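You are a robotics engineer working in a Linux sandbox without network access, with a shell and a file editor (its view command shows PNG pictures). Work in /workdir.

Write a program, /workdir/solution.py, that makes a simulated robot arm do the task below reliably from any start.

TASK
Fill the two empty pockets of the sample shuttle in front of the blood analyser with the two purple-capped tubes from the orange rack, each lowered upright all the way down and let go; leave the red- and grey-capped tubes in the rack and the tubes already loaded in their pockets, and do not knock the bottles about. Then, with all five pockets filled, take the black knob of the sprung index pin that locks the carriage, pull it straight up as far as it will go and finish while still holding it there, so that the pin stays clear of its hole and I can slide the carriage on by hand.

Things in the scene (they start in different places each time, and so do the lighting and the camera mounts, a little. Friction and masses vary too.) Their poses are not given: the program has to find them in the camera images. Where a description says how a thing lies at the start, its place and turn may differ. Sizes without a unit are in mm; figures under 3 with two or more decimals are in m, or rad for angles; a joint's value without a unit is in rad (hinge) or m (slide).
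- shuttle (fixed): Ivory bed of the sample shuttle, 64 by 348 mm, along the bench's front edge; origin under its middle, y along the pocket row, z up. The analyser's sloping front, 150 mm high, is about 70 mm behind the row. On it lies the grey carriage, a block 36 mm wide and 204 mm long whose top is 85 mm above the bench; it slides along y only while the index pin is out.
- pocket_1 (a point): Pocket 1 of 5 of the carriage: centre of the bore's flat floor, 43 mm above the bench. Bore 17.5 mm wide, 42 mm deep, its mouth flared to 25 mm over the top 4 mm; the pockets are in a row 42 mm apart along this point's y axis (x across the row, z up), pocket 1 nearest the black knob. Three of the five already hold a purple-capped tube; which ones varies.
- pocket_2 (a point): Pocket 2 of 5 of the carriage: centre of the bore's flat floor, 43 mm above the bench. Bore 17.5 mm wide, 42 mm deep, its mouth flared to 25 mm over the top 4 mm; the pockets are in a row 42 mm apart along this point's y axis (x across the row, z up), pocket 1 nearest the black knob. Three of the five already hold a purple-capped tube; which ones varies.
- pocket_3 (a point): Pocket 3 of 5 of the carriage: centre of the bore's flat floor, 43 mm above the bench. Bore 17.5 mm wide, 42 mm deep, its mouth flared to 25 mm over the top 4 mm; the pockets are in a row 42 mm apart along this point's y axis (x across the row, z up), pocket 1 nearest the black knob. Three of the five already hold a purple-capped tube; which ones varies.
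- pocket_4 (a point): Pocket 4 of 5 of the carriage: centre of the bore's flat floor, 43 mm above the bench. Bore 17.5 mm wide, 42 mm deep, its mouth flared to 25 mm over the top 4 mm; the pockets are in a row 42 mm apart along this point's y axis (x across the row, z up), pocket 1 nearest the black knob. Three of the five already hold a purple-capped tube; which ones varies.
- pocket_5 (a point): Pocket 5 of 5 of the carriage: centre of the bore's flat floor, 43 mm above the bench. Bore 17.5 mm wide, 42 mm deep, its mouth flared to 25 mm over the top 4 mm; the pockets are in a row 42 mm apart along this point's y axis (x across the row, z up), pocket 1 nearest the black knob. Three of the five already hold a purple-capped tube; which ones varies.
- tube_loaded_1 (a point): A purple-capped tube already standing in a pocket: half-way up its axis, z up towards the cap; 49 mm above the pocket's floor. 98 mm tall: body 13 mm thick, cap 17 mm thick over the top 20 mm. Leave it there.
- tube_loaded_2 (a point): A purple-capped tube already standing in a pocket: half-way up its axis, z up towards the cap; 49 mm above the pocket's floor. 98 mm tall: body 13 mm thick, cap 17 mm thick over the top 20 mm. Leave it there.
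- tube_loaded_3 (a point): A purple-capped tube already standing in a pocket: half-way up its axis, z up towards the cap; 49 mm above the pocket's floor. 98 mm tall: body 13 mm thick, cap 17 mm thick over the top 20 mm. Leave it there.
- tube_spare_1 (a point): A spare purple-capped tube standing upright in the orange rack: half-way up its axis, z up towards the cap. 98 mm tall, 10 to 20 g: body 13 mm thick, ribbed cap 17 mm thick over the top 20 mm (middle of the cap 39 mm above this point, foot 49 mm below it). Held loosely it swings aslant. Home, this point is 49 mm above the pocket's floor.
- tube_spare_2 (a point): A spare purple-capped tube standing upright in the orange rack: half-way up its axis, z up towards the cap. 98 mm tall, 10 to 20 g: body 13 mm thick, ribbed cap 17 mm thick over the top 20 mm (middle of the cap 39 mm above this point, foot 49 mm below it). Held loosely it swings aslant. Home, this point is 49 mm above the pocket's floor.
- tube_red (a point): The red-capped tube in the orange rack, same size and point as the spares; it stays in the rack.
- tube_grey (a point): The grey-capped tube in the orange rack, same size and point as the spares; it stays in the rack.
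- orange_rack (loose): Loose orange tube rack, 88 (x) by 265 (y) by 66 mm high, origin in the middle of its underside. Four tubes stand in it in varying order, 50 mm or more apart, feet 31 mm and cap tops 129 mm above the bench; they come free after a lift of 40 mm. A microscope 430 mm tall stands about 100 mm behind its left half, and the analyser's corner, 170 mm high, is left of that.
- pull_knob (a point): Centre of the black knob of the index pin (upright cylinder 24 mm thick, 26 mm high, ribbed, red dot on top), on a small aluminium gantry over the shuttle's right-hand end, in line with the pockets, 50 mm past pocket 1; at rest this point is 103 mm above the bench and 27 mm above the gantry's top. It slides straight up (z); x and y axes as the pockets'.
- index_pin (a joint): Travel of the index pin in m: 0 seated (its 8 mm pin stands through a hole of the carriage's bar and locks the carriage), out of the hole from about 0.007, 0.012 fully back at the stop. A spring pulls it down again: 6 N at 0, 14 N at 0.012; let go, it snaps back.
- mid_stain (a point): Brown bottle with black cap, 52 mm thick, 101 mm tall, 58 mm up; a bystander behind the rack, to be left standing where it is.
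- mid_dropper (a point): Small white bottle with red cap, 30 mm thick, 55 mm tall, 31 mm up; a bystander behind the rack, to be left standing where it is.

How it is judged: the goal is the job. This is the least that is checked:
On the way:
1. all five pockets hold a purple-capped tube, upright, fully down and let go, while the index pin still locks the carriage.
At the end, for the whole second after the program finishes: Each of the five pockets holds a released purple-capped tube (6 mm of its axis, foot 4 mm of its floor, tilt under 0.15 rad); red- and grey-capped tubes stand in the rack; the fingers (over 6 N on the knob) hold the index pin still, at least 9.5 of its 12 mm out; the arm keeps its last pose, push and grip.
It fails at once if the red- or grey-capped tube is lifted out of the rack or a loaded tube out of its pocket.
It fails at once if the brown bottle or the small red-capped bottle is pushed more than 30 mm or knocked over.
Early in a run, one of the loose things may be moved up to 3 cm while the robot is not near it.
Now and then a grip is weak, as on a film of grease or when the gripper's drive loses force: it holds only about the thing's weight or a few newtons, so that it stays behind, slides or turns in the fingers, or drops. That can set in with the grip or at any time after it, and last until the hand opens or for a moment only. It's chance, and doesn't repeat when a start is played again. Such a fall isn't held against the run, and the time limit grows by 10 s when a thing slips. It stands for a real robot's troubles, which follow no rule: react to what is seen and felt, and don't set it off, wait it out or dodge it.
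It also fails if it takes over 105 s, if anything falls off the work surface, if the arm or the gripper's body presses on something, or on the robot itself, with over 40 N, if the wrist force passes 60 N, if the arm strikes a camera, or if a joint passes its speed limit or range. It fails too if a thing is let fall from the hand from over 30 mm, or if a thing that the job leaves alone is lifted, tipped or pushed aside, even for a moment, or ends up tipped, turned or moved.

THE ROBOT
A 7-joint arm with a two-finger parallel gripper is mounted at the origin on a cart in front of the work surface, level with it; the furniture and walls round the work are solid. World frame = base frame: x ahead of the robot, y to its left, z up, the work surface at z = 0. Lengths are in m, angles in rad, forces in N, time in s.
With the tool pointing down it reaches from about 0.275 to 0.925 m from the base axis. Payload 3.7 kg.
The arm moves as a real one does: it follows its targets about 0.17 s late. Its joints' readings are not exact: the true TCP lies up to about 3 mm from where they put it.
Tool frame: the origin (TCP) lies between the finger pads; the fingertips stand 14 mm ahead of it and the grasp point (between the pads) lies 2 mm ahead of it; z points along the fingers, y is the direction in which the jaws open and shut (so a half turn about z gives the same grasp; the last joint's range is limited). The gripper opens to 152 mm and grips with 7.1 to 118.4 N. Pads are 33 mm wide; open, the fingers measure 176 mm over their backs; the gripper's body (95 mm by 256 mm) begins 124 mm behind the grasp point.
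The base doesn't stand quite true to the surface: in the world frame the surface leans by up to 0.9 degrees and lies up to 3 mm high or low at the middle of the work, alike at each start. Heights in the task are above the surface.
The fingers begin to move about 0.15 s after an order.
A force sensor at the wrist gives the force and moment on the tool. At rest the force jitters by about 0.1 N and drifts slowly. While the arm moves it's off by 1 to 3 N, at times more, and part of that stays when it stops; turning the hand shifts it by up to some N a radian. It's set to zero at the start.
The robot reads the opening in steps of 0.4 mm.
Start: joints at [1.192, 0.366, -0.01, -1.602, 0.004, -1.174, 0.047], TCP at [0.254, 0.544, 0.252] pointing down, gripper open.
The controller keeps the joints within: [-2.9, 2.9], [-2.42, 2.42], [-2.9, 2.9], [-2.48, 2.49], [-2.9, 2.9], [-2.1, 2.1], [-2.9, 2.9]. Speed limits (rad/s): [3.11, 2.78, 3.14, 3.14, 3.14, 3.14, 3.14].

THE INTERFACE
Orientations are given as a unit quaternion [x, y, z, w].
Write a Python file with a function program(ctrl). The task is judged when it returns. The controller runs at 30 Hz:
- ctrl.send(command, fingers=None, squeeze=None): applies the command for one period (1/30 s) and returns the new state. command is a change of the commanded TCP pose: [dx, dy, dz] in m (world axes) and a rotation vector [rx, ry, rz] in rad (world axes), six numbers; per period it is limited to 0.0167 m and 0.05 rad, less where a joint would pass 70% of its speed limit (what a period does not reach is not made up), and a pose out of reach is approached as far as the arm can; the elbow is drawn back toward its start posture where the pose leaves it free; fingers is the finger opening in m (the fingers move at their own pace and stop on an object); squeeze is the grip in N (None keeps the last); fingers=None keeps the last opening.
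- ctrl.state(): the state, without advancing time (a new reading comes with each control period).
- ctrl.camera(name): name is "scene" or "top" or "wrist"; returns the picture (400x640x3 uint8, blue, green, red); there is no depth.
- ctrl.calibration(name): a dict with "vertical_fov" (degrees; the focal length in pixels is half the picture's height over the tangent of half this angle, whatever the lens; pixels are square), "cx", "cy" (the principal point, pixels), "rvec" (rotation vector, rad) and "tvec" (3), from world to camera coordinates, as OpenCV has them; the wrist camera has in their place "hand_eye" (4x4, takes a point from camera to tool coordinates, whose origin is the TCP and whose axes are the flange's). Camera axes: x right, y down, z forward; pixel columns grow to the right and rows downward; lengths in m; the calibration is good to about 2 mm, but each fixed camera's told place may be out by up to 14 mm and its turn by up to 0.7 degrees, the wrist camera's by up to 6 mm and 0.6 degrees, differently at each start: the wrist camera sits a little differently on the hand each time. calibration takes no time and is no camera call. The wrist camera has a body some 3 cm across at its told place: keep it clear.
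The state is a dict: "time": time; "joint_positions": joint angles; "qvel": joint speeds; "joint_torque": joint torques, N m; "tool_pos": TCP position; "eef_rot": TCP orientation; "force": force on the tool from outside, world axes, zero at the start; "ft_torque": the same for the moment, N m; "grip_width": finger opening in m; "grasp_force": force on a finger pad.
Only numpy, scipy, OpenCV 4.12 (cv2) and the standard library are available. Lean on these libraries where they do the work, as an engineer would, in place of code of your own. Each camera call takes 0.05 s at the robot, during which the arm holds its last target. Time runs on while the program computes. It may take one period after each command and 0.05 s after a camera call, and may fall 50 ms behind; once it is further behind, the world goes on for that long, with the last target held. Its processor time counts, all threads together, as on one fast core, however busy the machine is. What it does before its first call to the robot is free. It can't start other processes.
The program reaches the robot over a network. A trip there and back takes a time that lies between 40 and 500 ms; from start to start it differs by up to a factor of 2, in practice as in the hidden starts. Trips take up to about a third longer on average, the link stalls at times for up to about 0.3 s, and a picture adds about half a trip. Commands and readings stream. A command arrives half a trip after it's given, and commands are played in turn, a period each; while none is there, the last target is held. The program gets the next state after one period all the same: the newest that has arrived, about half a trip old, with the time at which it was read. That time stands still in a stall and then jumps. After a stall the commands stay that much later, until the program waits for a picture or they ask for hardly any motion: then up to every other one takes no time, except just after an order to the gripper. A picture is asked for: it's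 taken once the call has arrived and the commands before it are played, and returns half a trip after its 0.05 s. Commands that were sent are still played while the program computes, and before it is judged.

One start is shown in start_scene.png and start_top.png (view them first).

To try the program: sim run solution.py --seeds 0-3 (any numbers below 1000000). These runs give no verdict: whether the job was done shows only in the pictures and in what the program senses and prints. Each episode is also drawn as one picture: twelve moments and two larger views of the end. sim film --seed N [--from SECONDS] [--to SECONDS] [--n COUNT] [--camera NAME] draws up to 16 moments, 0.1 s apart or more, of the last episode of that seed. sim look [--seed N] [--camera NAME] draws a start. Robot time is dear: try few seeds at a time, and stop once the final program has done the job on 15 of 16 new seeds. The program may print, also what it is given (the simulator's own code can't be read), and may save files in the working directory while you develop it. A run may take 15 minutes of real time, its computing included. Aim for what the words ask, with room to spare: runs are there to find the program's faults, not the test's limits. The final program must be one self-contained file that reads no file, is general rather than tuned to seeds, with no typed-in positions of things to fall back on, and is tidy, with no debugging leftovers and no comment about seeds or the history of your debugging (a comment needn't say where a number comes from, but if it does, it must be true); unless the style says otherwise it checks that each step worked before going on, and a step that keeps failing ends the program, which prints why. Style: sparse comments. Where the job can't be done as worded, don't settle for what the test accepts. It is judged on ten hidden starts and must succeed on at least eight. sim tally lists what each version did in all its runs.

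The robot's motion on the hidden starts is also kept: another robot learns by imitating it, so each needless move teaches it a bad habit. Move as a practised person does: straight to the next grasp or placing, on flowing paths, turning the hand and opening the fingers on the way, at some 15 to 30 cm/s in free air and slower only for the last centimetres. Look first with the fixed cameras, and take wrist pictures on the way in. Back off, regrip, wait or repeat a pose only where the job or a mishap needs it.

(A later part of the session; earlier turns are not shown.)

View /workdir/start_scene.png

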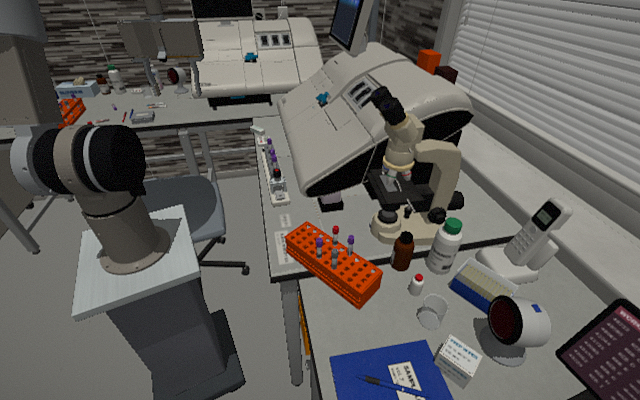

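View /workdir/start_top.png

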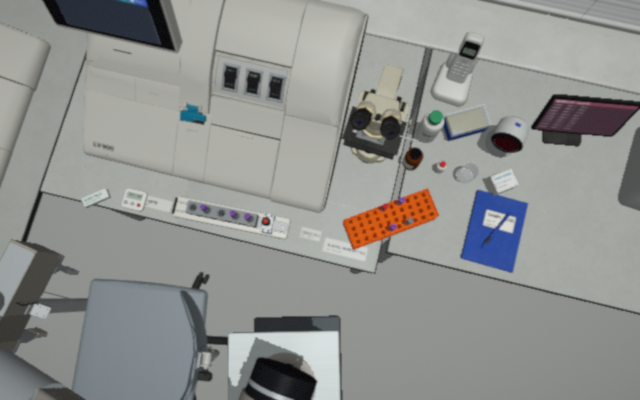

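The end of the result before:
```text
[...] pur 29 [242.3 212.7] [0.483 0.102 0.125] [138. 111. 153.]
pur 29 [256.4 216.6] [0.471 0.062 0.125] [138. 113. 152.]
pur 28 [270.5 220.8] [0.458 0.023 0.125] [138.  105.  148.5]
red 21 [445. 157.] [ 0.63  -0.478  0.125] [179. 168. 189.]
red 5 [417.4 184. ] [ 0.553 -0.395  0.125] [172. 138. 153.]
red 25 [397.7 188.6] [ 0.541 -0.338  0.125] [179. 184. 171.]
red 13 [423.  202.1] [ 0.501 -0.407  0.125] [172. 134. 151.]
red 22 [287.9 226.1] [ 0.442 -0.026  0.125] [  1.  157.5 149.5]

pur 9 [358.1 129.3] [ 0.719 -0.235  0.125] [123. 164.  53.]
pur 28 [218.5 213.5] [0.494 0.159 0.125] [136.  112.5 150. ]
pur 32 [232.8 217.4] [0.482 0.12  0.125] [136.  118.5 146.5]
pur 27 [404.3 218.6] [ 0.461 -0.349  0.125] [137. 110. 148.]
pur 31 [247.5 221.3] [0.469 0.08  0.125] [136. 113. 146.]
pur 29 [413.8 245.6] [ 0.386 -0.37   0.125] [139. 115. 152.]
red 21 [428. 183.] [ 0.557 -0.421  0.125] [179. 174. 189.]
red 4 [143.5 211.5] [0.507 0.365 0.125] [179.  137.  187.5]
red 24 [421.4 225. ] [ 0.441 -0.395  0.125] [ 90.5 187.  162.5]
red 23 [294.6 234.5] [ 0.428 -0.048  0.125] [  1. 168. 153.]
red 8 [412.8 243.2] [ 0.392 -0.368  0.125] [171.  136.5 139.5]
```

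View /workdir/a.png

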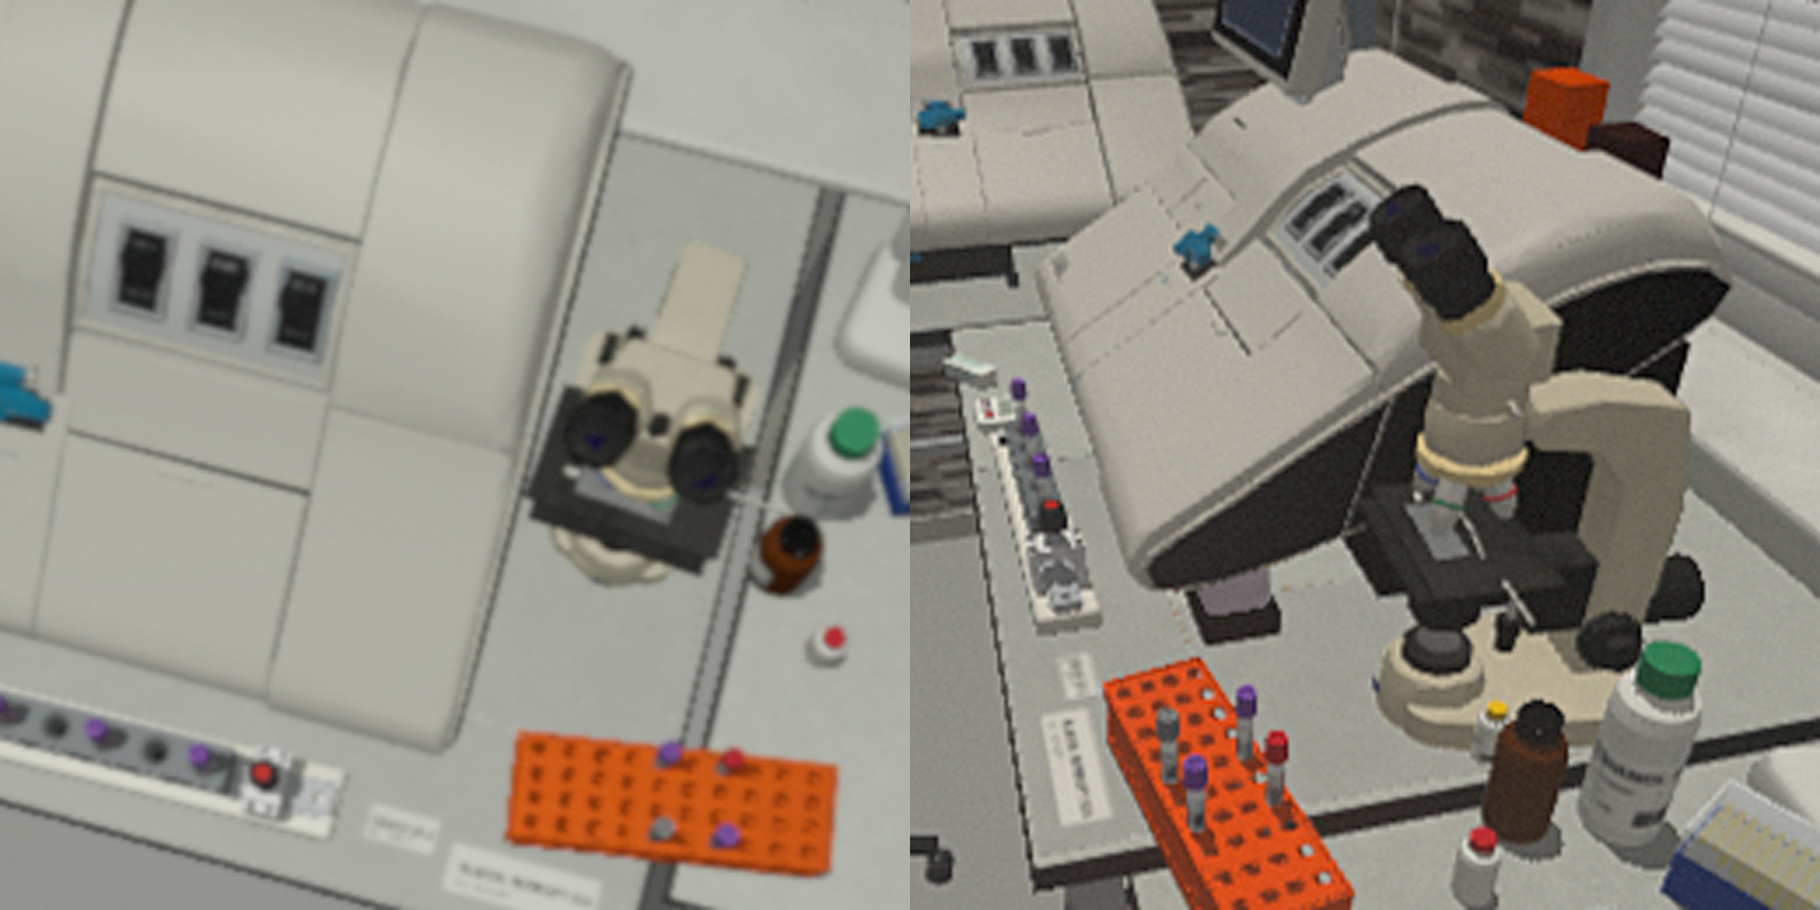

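```bash
cd /workdir; cat > v3.py <<'E'
import pickle,glob,cv2,numpy as np
p=pickle.load(open(sorted(glob.glob('d/p*.pkl'))[0],'rb'))
def ray(c,uv):
    f=200/np.tan(np.radians(c['vertical_fov'])/2);R=cv2.Rodrigues(c['rvec'])[0];o=-R.T@c['tvec']
    d=R.T@np.array([(uv[0]-c['cx'])/f,(uv[1]-c['cy'])/f,1]);return o,d/np.linalg.norm(d)
def tri(a,b):
    A=0;B=0
    for o,d in (ray(p['ctop'],(200+a[0]/3.5,a[1]/3.5)),ray(p['cscene'],(240+(b[0]-910)/3.5,20+b[1]/3.5))):
        M=np.eye(3)-np.outer(d,d);A=A+M;B=B+M@o
    return np.linalg.solve(A,B).round(3)
print('eyeR',tri((706,482),(1428,248)),'eyeL',tri((594,440),(1392,208)))
print('an corner',tri((445,748),(1140,575)),'seam',tri((510,452),(1380,385)),tri((310,492),(1250,352)),tri((68,432),(1205,288)))
print('knob',tri((262,773),(1051,507)))
E
python3 v3.py
```

```text
eyeR [ 0.62  -0.288  0.429] eyeL [ 0.648 -0.216  0.43 ]
an corner [ 0.488 -0.121  0.128] seam [ 0.689 -0.169  0.271] [ 0.662 -0.019  0.25 ] [0.715 0.163 0.239]
knob [0.468 0.024 0.125]
```

```bash
cd /workdir; time sim look --seed 10 --camera top; sim look --seed 10; ls pics; python3 -c "
import cv2,glob
for f in glob.glob('pics/*'):print(f,cv2.imread(f).shape)"
```

```text
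picture: /workdir/pics/look_1.png
picture: /workdir/pics/look_2.png
look_1.png
look_2.png
pics/look_1.png (400, 640, 3)
pics/look_2.png (400, 640, 3)

real	0m3.767s
user	0m0.037s
sys	0m0.011s
```

```bash
cd /workdir; mkdir -p L; for s in $(seq 100 159); do f=$(sim look --seed $s --camera top | awk '{print $2}'); mv $f L/top$s.png; done; cat > v4.py <<'E'
import cv2,glob,numpy as np
fs=sorted(glob.glob('L/top*'))
ims=[cv2.imread(f)[95:275,150:480] for f in fs]
def grid(ims,c): return np.vstack([np.hstack(ims[i:i+c]) for i in range(0,len(ims),c)])
cv2.imwrite('a.png',grid(ims,6))
E
python3 v4.py
```

View /workdir/a.png

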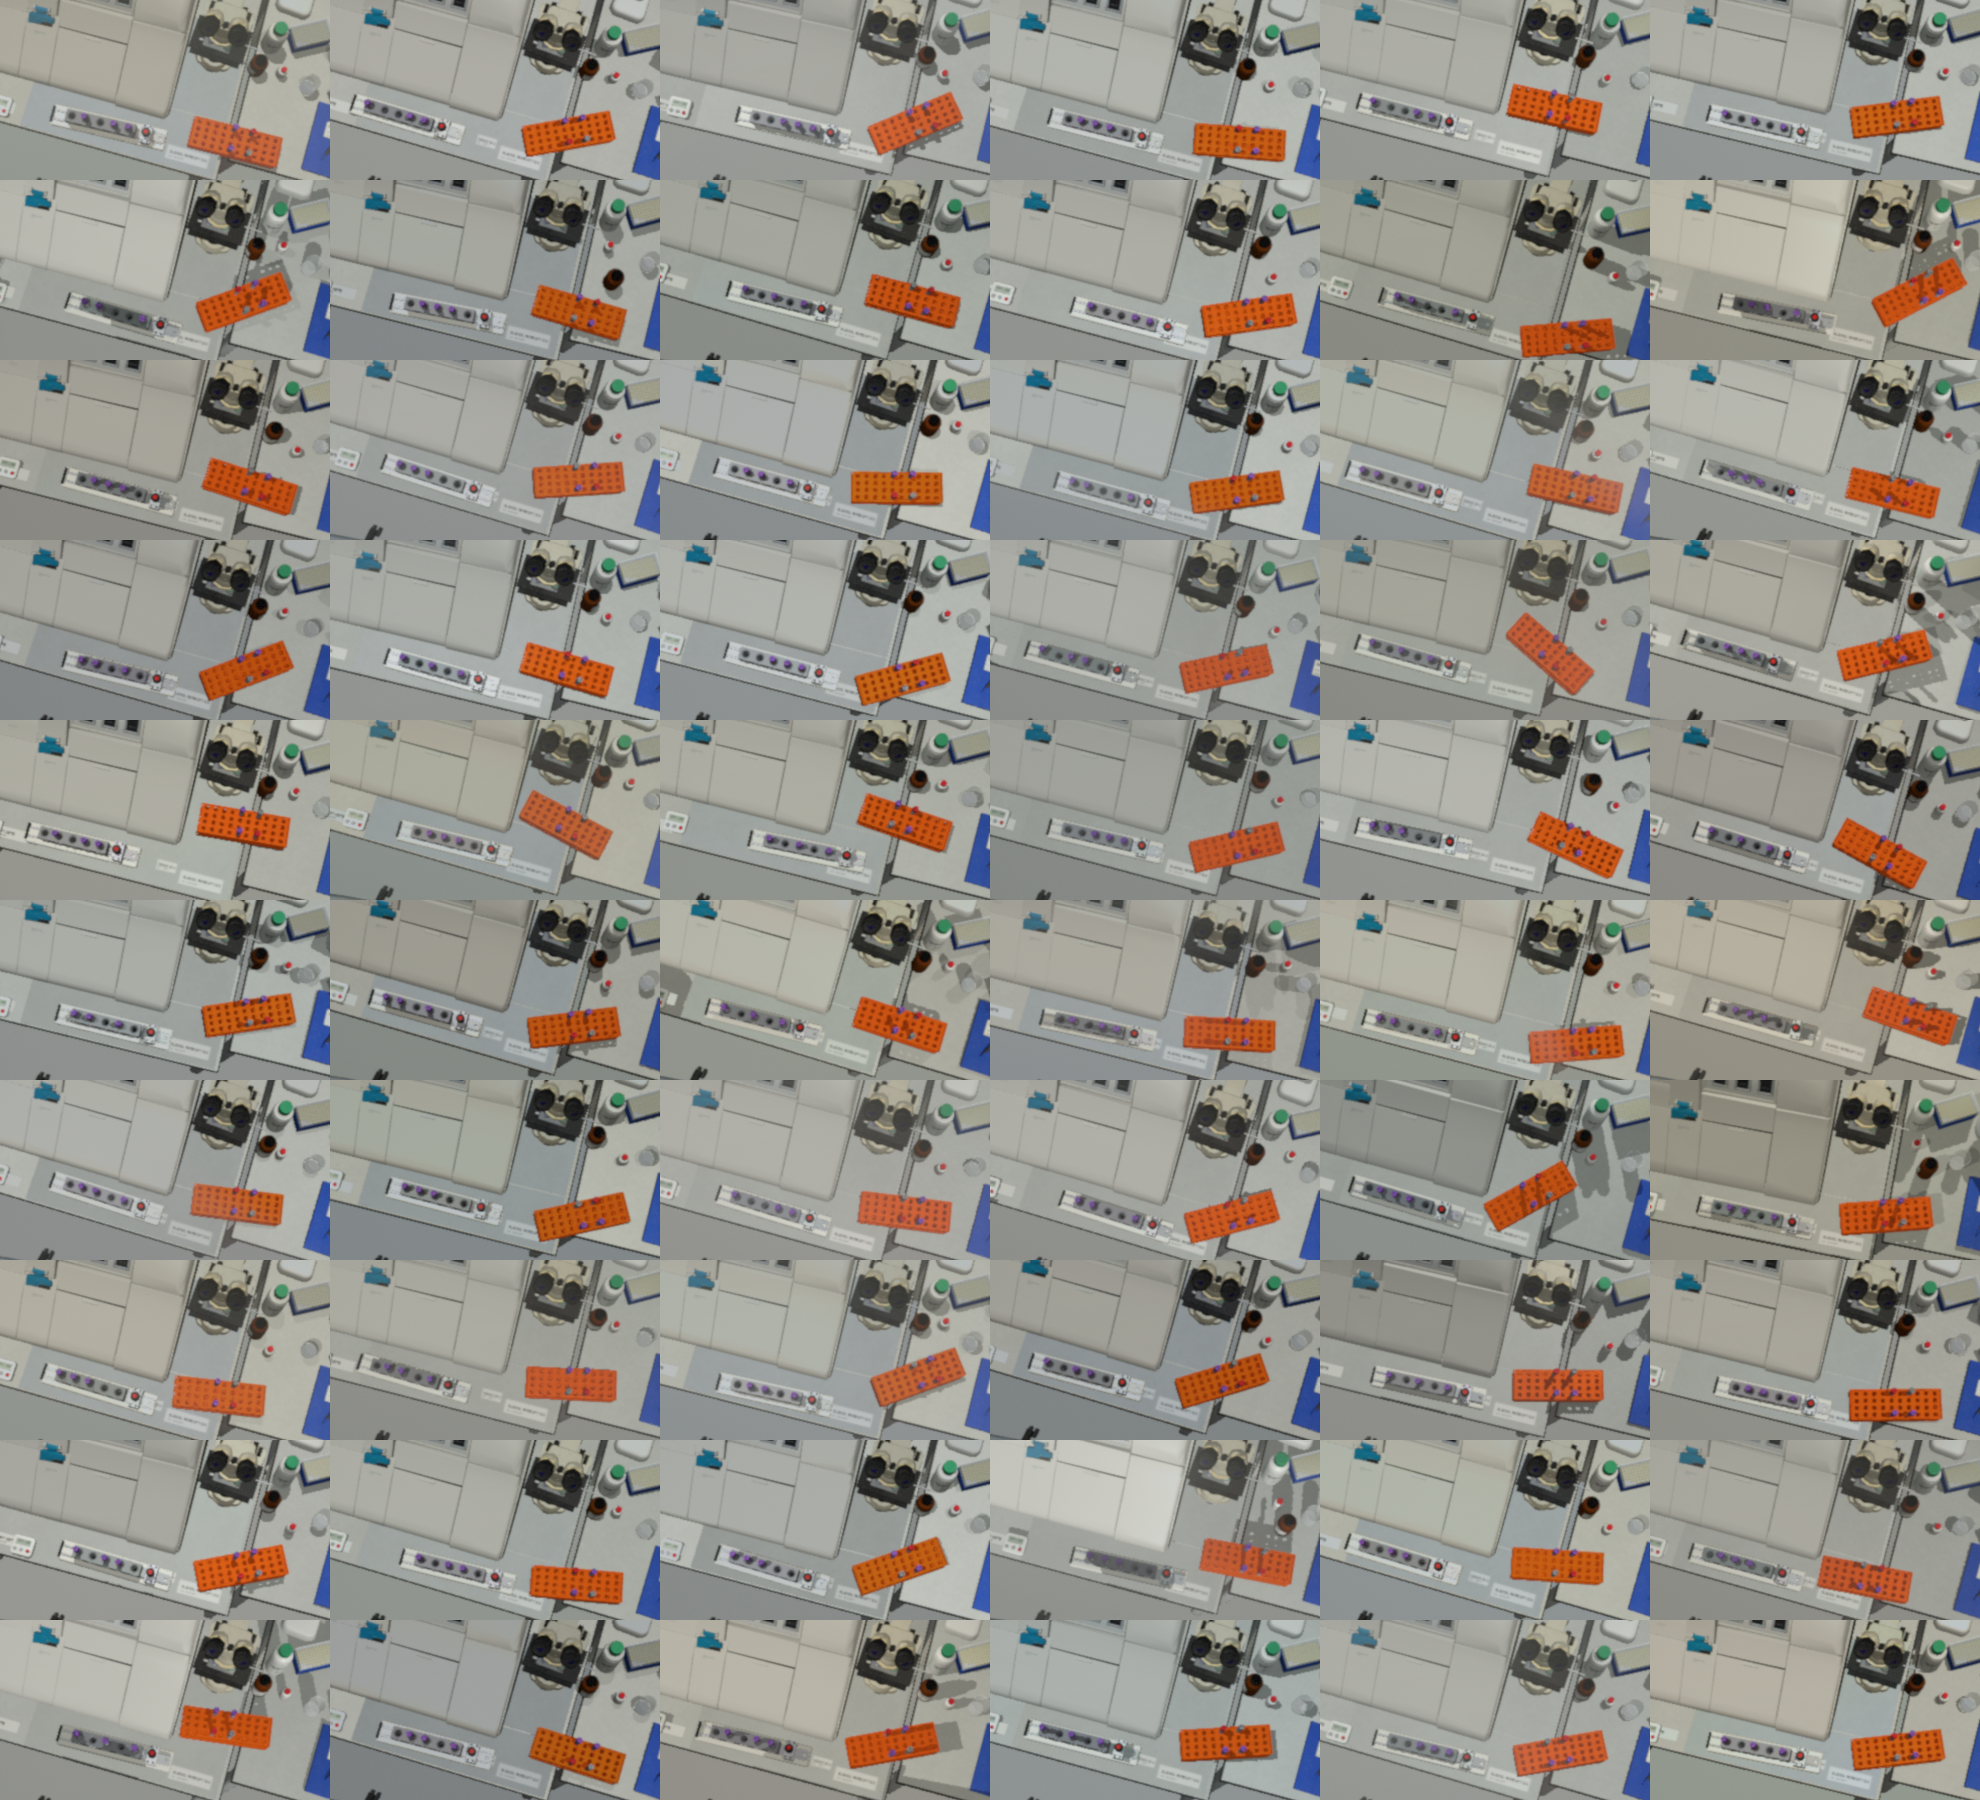

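```bash
cd /workdir; cat > probe2.py <<'E'
import numpy as np, cv2, pickle, time
from scipy.spatial.transform import Rotation as Ro
def back(c,uv,z):
    f=200/np.tan(np.radians(c['vertical_fov'])/2);R=cv2.Rodrigues(c['rvec'])[0];o=-R.T@c['tvec']
    d=R.T@np.array([(uv[0]-c['cx'])/f,(uv[1]-c['cy'])/f,1]);return o+d*(z-o[2])/d[2]
def down(y): return Ro.from_euler('z',y)*Ro.from_euler('x',np.pi)
def program(ctrl):
    s=ctrl.state(); log=[]; pics=[]
    im=ctrl.camera('top'); c=ctrl.calibration('top')
    h=cv2.cvtColor(im,cv2.COLOR_BGR2HSV)
    n,l,st,ce=cv2.connectedComponentsWithStats(cv2.inRange(h,(128,60,80),(155,255,255)))
    P=np.array([back(c,ce[i],.13) for i in range(1,n) if st[i,4]>12]); P=P[np.argsort(P[:,1])]; print(P)
    cur=[s['tool_pos'].copy(),Ro.from_quat(s['eef_rot'])]
    def go(p,y,f=None,v=.2,hold=0):
        p0,r0=cur; r=down(y); w=(r*r0.inv()).as_rotvec(); N=int(30*max(.5,1.5*np.linalg.norm(p-p0)/v/1.2,np.linalg.norm(w)*1.6)); a=0
        for k in range(1,N+1+hold):
            t=min(1,k/N); b=t**3*(10-15*t+6*t*t)
            s=ctrl.send(np.r_[(p-p0)*(b-a),w*(b-a)],fingers=f); a=b; log.append((p0+(p-p0)*b,s))
        cur[:]=[np.array(p),r]
    def pic(n='wrist'):
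        a=ctrl.state(); im=ctrl.camera(n); pics.append((n,im,a,ctrl.state(),len(log),ctrl.calibration(n)))
    d=P[-1]-P[2]; y=np.arctan2(d[1],d[0]); d/=np.linalg.norm(d); Z=np.array([0,0,1.])
    pic()
    m=P[2].copy(); m[2]=0
    go(m+.25*Z,y,.04); pic(); go(cur[0],y); pic()
    go(m+.18*Z-.05*d,y,.04,hold=10); pic(); pic('scene'); pic('top')
    go(m+.18*Z-.05*d,y,.017,hold=10); pic()
    go(m+.25*Z-.1*d,y,.04)
    t=P[np.argmin(P[:2,0])].copy(); t[2]=0
    go(t+.18*Z,y-.8,.04); pic(); go(cur[0],y-.8); pic(); pic('scene'); pic('top')
    go(t+.15*Z,y-.8,.0,hold=10); pic()
    pickle.dump((log,pics),open('d/q%d.pkl'%(time.time()*100),'wb'))
E
sim run probe2.py --seeds 0-1; ls d pics
```

```text
seed 0: ran (13.46 s)
  peaks (forces smoothed over 0.04 s; joint_speed as a share of its limit): {'wrist_N': 2.89, 'joint_speed': 0.24}
  printed:
    [[ 0.41927624 -0.34007294  0.13      ]
     [ 0.48637534 -0.2977322   0.13      ]
     [ 0.48506588  0.07403257  0.13      ]
     [ 0.50580383  0.15604828  0.13      ]
     [ 0.52681758  0.23723078  0.13      ]]
seed 1: ran (13.17 s)
  peaks (forces smoothed over 0.04 s; joint_speed as a share of its limit): {'wrist_N': 2.88, 'joint_speed': 0.24}
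  printed:
    [[ 0.4245487  -0.31600943  0.13      ]
     [ 0.48582217 -0.31191563  0.13      ]
     [ 0.45566381  0.04986496  0.13      ]
     [ 0.48919535  0.17182324  0.13      ]
     [ 0.50034808  0.21199362  0.13      ]]
seed 0 drawn, picture: /workdir/pics/film_8_0.png
seed 1 drawn, picture: /workdir/pics/film_8_1.png
2 run
d:
p17992224126.pkl
p17992224127.pkl
p17992224128.pkl
p17992224129.pkl
p17992224200.pkl
p17992224208.pkl
q179922279619.pkl
q179922279804.pkl

pics:
film_8_0.png
film_8_1.png
look_1.png
look_2.png
```

```bash
cd /workdir; cat > v5.py <<'E'
import pickle,glob,cv2,numpy as np
np.set_printoptions(precision=4,suppress=True,linewidth=200)
def grid(ims,c): 
    ims=ims+[ims[0]*0]*(-len(ims)%c)
    return np.vstack([np.hstack(ims[i:i+c]) for i in range(0,len(ims),c)])
log,pics=pickle.load(open(sorted(glob.glob('d/q*'))[0],'rb'))
cv2.imwrite('a.png',grid([p[1] for p in pics[1:]],3))
for p in pics: print(p[0],p[4],p[2]['time'],p[3]['time'],p[2]['tool_pos'],p[3]['tool_pos'])
for i,(c,s) in enumerate(log[:125]): 
  if i<12 or i>50:print(i,round(s['time'],3),c,s['tool_pos'],s['force'].round(1),s['grip_width'])
E
python3 v5.py
```

View /workdir/a.png

View /workdir/pics/film_8_0.png

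```text
wrist 0 0.1583 0.3833 [0.2535 0.5433 0.2518] [0.2535 0.5433 0.2518]
wrist 98 3.65 3.8667 [0.4832 0.0748 0.2511] [0.4848 0.0752 0.2504]
wrist 113 4.3667 4.575 [0.4861 0.0753 0.2499] [0.487  0.075  0.2497]
wrist 139 5.4417 5.6583 [0.4737 0.0268 0.1845] [0.4732 0.0239 0.1822]
scene 139 5.6583 5.8583 [0.4732 0.0239 0.1822] [0.473  0.0248 0.1812]
top 139 5.8583 6.0583 [0.473  0.0248 0.1812] [0.473  0.0256 0.1808]
wrist 164 6.8917 7.1083 [0.4722 0.0276 0.1787] [0.4722 0.0264 0.1785]
wrist 241 9.675 9.9417 [ 0.4147 -0.3339  0.1831] [ 0.4195 -0.3381  0.1808]
wrist 256 10.4417 10.6583 [ 0.4212 -0.3403  0.179 ] [ 0.4223 -0.3416  0.1808]
scene 256 10.6583 10.8583 [ 0.4223 -0.3416  0.1808] [ 0.4205 -0.3404  0.1811]
top 256 10.8583 11.05 [ 0.4205 -0.3404  0.1811] [ 0.4198 -0.3399  0.1808]
wrist 281 11.8917 12.1 [ 0.4195 -0.3397  0.1516] [ 0.4194 -0.3396  0.15  ]
0 0.417 [0.2535 0.5433 0.2518] [0.2535 0.5433 0.2518] [-0.2 -0.  -0.1] 0.1524
1 0.45 [0.2535 0.5432 0.2518] [0.2535 0.5433 0.2518] [ 0.1 -0.   0.1] 0.1524
2 0.483 [0.2536 0.5431 0.2518] [0.2535 0.5433 0.2518] [ 0.  -0.2 -0.2] 0.1524
3 0.508 [0.2537 0.543  0.2518] [0.2535 0.5433 0.2518] [-0.   0.  -0.1] 0.1524
4 0.55 [0.2538 0.5427 0.2518] [0.2535 0.5433 0.2518] [-0.1 -0.2 -0.1] 0.1524
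5 0.583 [0.254  0.5423 0.2518] [0.2535 0.5433 0.2518] [-0.1  0.1 -0.2] 0.1524
6 0.608 [0.2543 0.5417 0.2518] [0.2535 0.5433 0.2518] [0.1 0.1 0.2] 0.1524
7 0.642 [0.2546 0.541  0.2518] [0.2535 0.5433 0.2518] [-0.1  0.   0. ] 0.152
8 0.675 [0.2551 0.5401 0.2517] [0.2535 0.5433 0.2518] [-0.   0.1  0. ] 0.14880000000000002
9 0.717 [0.2556 0.539  0.2517] [0.2535 0.5433 0.2518] [-0.   0.1 -0. ] 0.1416
10 0.75 [0.2563 0.5377 0.2517] [0.2535 0.5433 0.2518] [0.1 0.1 0.2] 0.13520000000000001
11 0.783 [0.257  0.5362 0.2517] [0.2535 0.5433 0.2518] [-0.2  0.2 -0.1] 0.128
51 2.117 [0.3826 0.2818 0.2508] [0.3466 0.3572 0.2526] [-1.   0.1  0.6] 0.04
52 2.15 [0.3869 0.2729 0.2507] [0.3509 0.3485 0.2526] [-1.   1.  -0.5] 0.04
53 2.175 [0.3913 0.2641 0.2507] [0.3542 0.3419 0.2526] [-1.3  0.4 -0.1] 0.04
54 2.217 [0.3956 0.2553 0.2507] [0.3596 0.3308 0.2526] [-1.5 -0.4  0. ] 0.04
55 2.25 [0.3999 0.2467 0.2506] [0.364  0.3219 0.2526] [-0.1  0.2  0.7] 0.04
56 2.283 [0.4041 0.2381 0.2506] [0.3684 0.313  0.2525] [0.4 1.3 0.2] 0.04
57 2.317 [0.4083 0.2297 0.2506] [0.3728 0.304  0.2525] [-0.7  1.2  1.1] 0.04
58 2.35 [0.4124 0.2213 0.2506] [0.3772 0.2951 0.2525] [-0.2  0.1 -0.6] 0.04
59 2.383 [0.4164 0.2132 0.2505] [0.3816 0.2862 0.2525] [-0.9 -0.2 -0.8] 0.04
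60 2.417 [0.4204 0.2051 0.2505] [0.3859 0.2773 0.2524] [-0.1  0.3 -0.2] 0.04
61 2.45 [0.4242 0.1973 0.2505] [0.3903 0.2685 0.2524] [-0.5  0.9 -0.5] 0.04
62 2.483 [0.428  0.1896 0.2504] [0.3946 0.2597 0.2524] [-0.8 -0.2 -0.5] 0.04
63 2.517 [0.4317 0.1822 0.2504] [0.3988 0.251  0.2523] [-0.9 -0.2 -0.3] 0.04
64 2.55 [0.4353 0.1749 0.2504] [0.403  0.2425 0.2523] [-0.4 -0.  -0.2] 0.04
65 2.583 [0.4388 0.1678 0.2504] [0.4072 0.234  0.2522] [-0.4  0.1 -0. ] 0.04
66 2.617 [0.4422 0.161  0.2503] [0.4112 0.2256 0.2522] [-0.3 -0.  -0.7] 0.04
67 2.65 [0.4454 0.1544 0.2503] [0.4153 0.2174 0.2524] [0.4 0.2 0. ] 0.04
68 2.683 [0.4485 0.148  0.2503] [0.419  0.2092 0.2525] [-0.3 -0.  -0.9] 0.04
69 2.708 [0.4516 0.1419 0.2503] [0.4217 0.2031 0.2526] [-0.1  0.7 -0.8] 0.04
70 2.75 [0.4545 0.1361 0.2502] [0.4259 0.1931 0.2527] [ 0.3  0.8 -0.9] 0.04
71 2.783 [0.4572 0.1305 0.2502] [0.429  0.1853 0.2528] [ 1.   0.1 -1.5] 0.04
72 2.817 [0.4598 0.1252 0.2502] [0.4318 0.1776 0.2529] [ 0.1  0.2 -0.1] 0.04
73 2.842 [0.4623 0.1201 0.2502] [0.4339 0.172  0.2529] [-0.2 -0.4 -0.1] 0.04
74 2.883 [0.4647 0.1153 0.2502] [0.437  0.1628 0.2528] [ 0.1 -1.   0.3] 0.04
75 2.917 [0.4669 0.1108 0.2501] [0.4396 0.1558 0.2526] [ 0.2 -0.2 -0.5] 0.04
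76 2.95 [0.469  0.1066 0.2501] [0.4425 0.1493 0.2525] [-0.4 -0.3  0.2] 0.04
77 2.983 [0.4709 0.1027 0.2501] [0.4455 0.1431 0.2525] [-0.7 -0.9  0.1] 0.04
78 3.017 [0.4727 0.0991 0.2501] [0.4485 0.1372 0.2525] [-0.9 -1.6  0.7] 0.04
79 3.05 [0.4744 0.0957 0.2501] [0.4514 0.1316 0.2525] [-0.1 -0.9  0.4] 0.04
80 3.083 [0.4759 0.0926 0.2501] [0.4542 0.1263 0.2525] [0.2 0.6 0.3] 0.04
81 3.117 [0.4773 0.0898 0.2501] [0.4569 0.1212 0.2524] [ 0.1 -0.2 -0.5] 0.04
82 3.15 [0.4786 0.0872 0.25  ] [0.4595 0.1163 0.2524] [-0.1 -0.2 -0.6] 0.04
83 3.183 [0.4797 0.0849 0.25  ] [0.4619 0.1117 0.2523] [-0.5 -0.7 -0.5] 0.04
84 3.217 [0.4807 0.0829 0.25  ] [0.4641 0.1074 0.2523] [-0.5 -0.9  0.4] 0.04
85 3.25 [0.4816 0.0811 0.25  ] [0.4663 0.1034 0.2523] [-0.2 -0.5  0.2] 0.04
86 3.283 [0.4823 0.0796 0.25  ] [0.4683 0.0996 0.2523] [-0.2 -0.2 -0.2] 0.04
87 3.317 [0.483  0.0783 0.25  ] [0.4702 0.096  0.2523] [-0.6 -1.3 -0.4] 0.04
88 3.35 [0.4835 0.0772 0.25  ] [0.4722 0.0928 0.2524] [-1.1 -1.   0.1] 0.04
89 3.375 [0.484  0.0763 0.25  ] [0.4738 0.0905 0.2524] [-0.9 -0.7 -0.3] 0.04
90 3.417 [0.4843 0.0756 0.25  ] [0.4762 0.087  0.2525] [-1.  -0.2  0.2] 0.04
91 3.45 [0.4846 0.075  0.25  ] [0.4777 0.0843 0.2524] [-0.7 -0.   0.6] 0.04
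92 3.483 [0.4848 0.0746 0.25  ] [0.479  0.0818 0.2522] [-0.4  0.5 -0. ] 0.04
93 3.517 [0.4849 0.0743 0.25  ] [0.4801 0.0795 0.252 ] [-0.2  0.3 -0.6] 0.04
94 3.55 [0.485  0.0742 0.25  ] [0.4811 0.0775 0.2518] [-0.2 -1.2 -0.4] 0.04
95 3.583 [0.485  0.0741 0.25  ] [0.482  0.0761 0.2515] [-0.3 -0.8 -0.2] 0.04
96 3.617 [0.4851 0.074  0.25  ] [0.4827 0.0753 0.2513] [-0.6 -0.6 -0.8] 0.04
97 3.65 [0.4851 0.074  0.25  ] [0.4832 0.0748 0.2511] [-0.5 -0.3 -0.6] 0.04
98 3.9 [0.4851 0.074  0.25  ] [0.4849 0.0754 0.2504] [-0.6 -0.1 -0.4] 0.04
99 3.933 [0.4851 0.074  0.25  ] [0.4849 0.0756 0.2503] [-0.8  0.3 -0.5] 0.04
100 3.967 [0.4851 0.074  0.25  ] [0.4849 0.0757 0.2503] [-0.8  0.2 -0.3] 0.04
101 4.0 [0.4851 0.074  0.25  ] [0.4849 0.0757 0.2503] [-1.   0.4 -0.3] 0.04
102 4.033 [0.4851 0.074  0.25  ] [0.4849 0.0758 0.2502] [-1.   0.4  0. ] 0.04
103 4.058 [0.4851 0.074  0.25  ] [0.4849 0.0758 0.2502] [-0.8  0.3  0.1] 0.04
104 4.1 [0.4851 0.074  0.25  ] [0.4849 0.0759 0.2502] [-0.9  0.1 -0.2] 0.04
105 4.133 [0.4851 0.074  0.25  ] [0.485  0.0759 0.2502] [-0.6 -0.3  0.1] 0.04
106 4.167 [0.4851 0.074  0.25  ] [0.4851 0.0761 0.2501] [-0.9  0.1 -0.1] 0.04
107 4.2 [0.4851 0.074  0.25  ] [0.4852 0.0761 0.2501] [-0.8  0.8  0. ] 0.04
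108 4.233 [0.4851 0.074  0.25  ] [0.4854 0.0758 0.2501] [-0.4 -0.1 -0. ] 0.04
109 4.267 [0.4851 0.074  0.25  ] [0.4856 0.0756 0.2501] [-0.3 -0.  -0.1] 0.04
110 4.3 [0.4851 0.074  0.25  ] [0.4857 0.0755 0.25  ] [-0.4  0.2 -0.1] 0.04
111 4.333 [0.4851 0.074  0.25  ] [0.4859 0.0754 0.25  ] [-0.7  0.2 -0.3] 0.04
112 4.367 [0.4851 0.074  0.25  ] [0.4861 0.0753 0.2499] [-0.7  0.2 -0.5] 0.04
113 4.608 [0.485  0.0739 0.2498] [0.4871 0.075  0.2496] [-0.7  0.2 -0.2] 0.04
114 4.642 [0.4849 0.0733 0.2489] [0.4871 0.075  0.2496] [-0.4  0.  -0.4] 0.04
115 4.675 [0.4845 0.0717 0.2466] [0.4872 0.075  0.2498] [-0.8  0.2 -0.5] 0.04
116 4.708 [0.4838 0.069  0.2428] [0.4873 0.0749 0.25  ] [-0.8  0.1 -0.2] 0.04
117 4.742 [0.4828 0.0653 0.2374] [0.4873 0.0749 0.2504] [-0.6  0.1  0. ] 0.04
118 4.775 [0.4817 0.0607 0.2307] [0.4874 0.0749 0.2507] [-0.9 -0.1 -0.1] 0.04
119 4.808 [0.4803 0.0554 0.2231] [0.4875 0.0748 0.251 ] [0.3 0.5 0.8] 0.04
120 4.842 [0.4789 0.0498 0.215 ] [0.4869 0.0744 0.2508] [0.2 1.  1.2] 0.04
121 4.875 [0.4774 0.0442 0.2069] [0.4856 0.0735 0.2498] [-1.2  0.9  1.3] 0.04
122 4.908 [0.4761 0.0389 0.1993] [0.4847 0.0721 0.2479] [-0.4  1.5  1. ] 0.04
123 4.942 [0.4749 0.0343 0.1926] [0.4843 0.0699 0.2452] [0.  1.4 1.9] 0.04
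124 4.975 [0.474  0.0306 0.1872] [0.4839 0.0671 0.2418] [-0.1  1.1  0.8] 0.04
```

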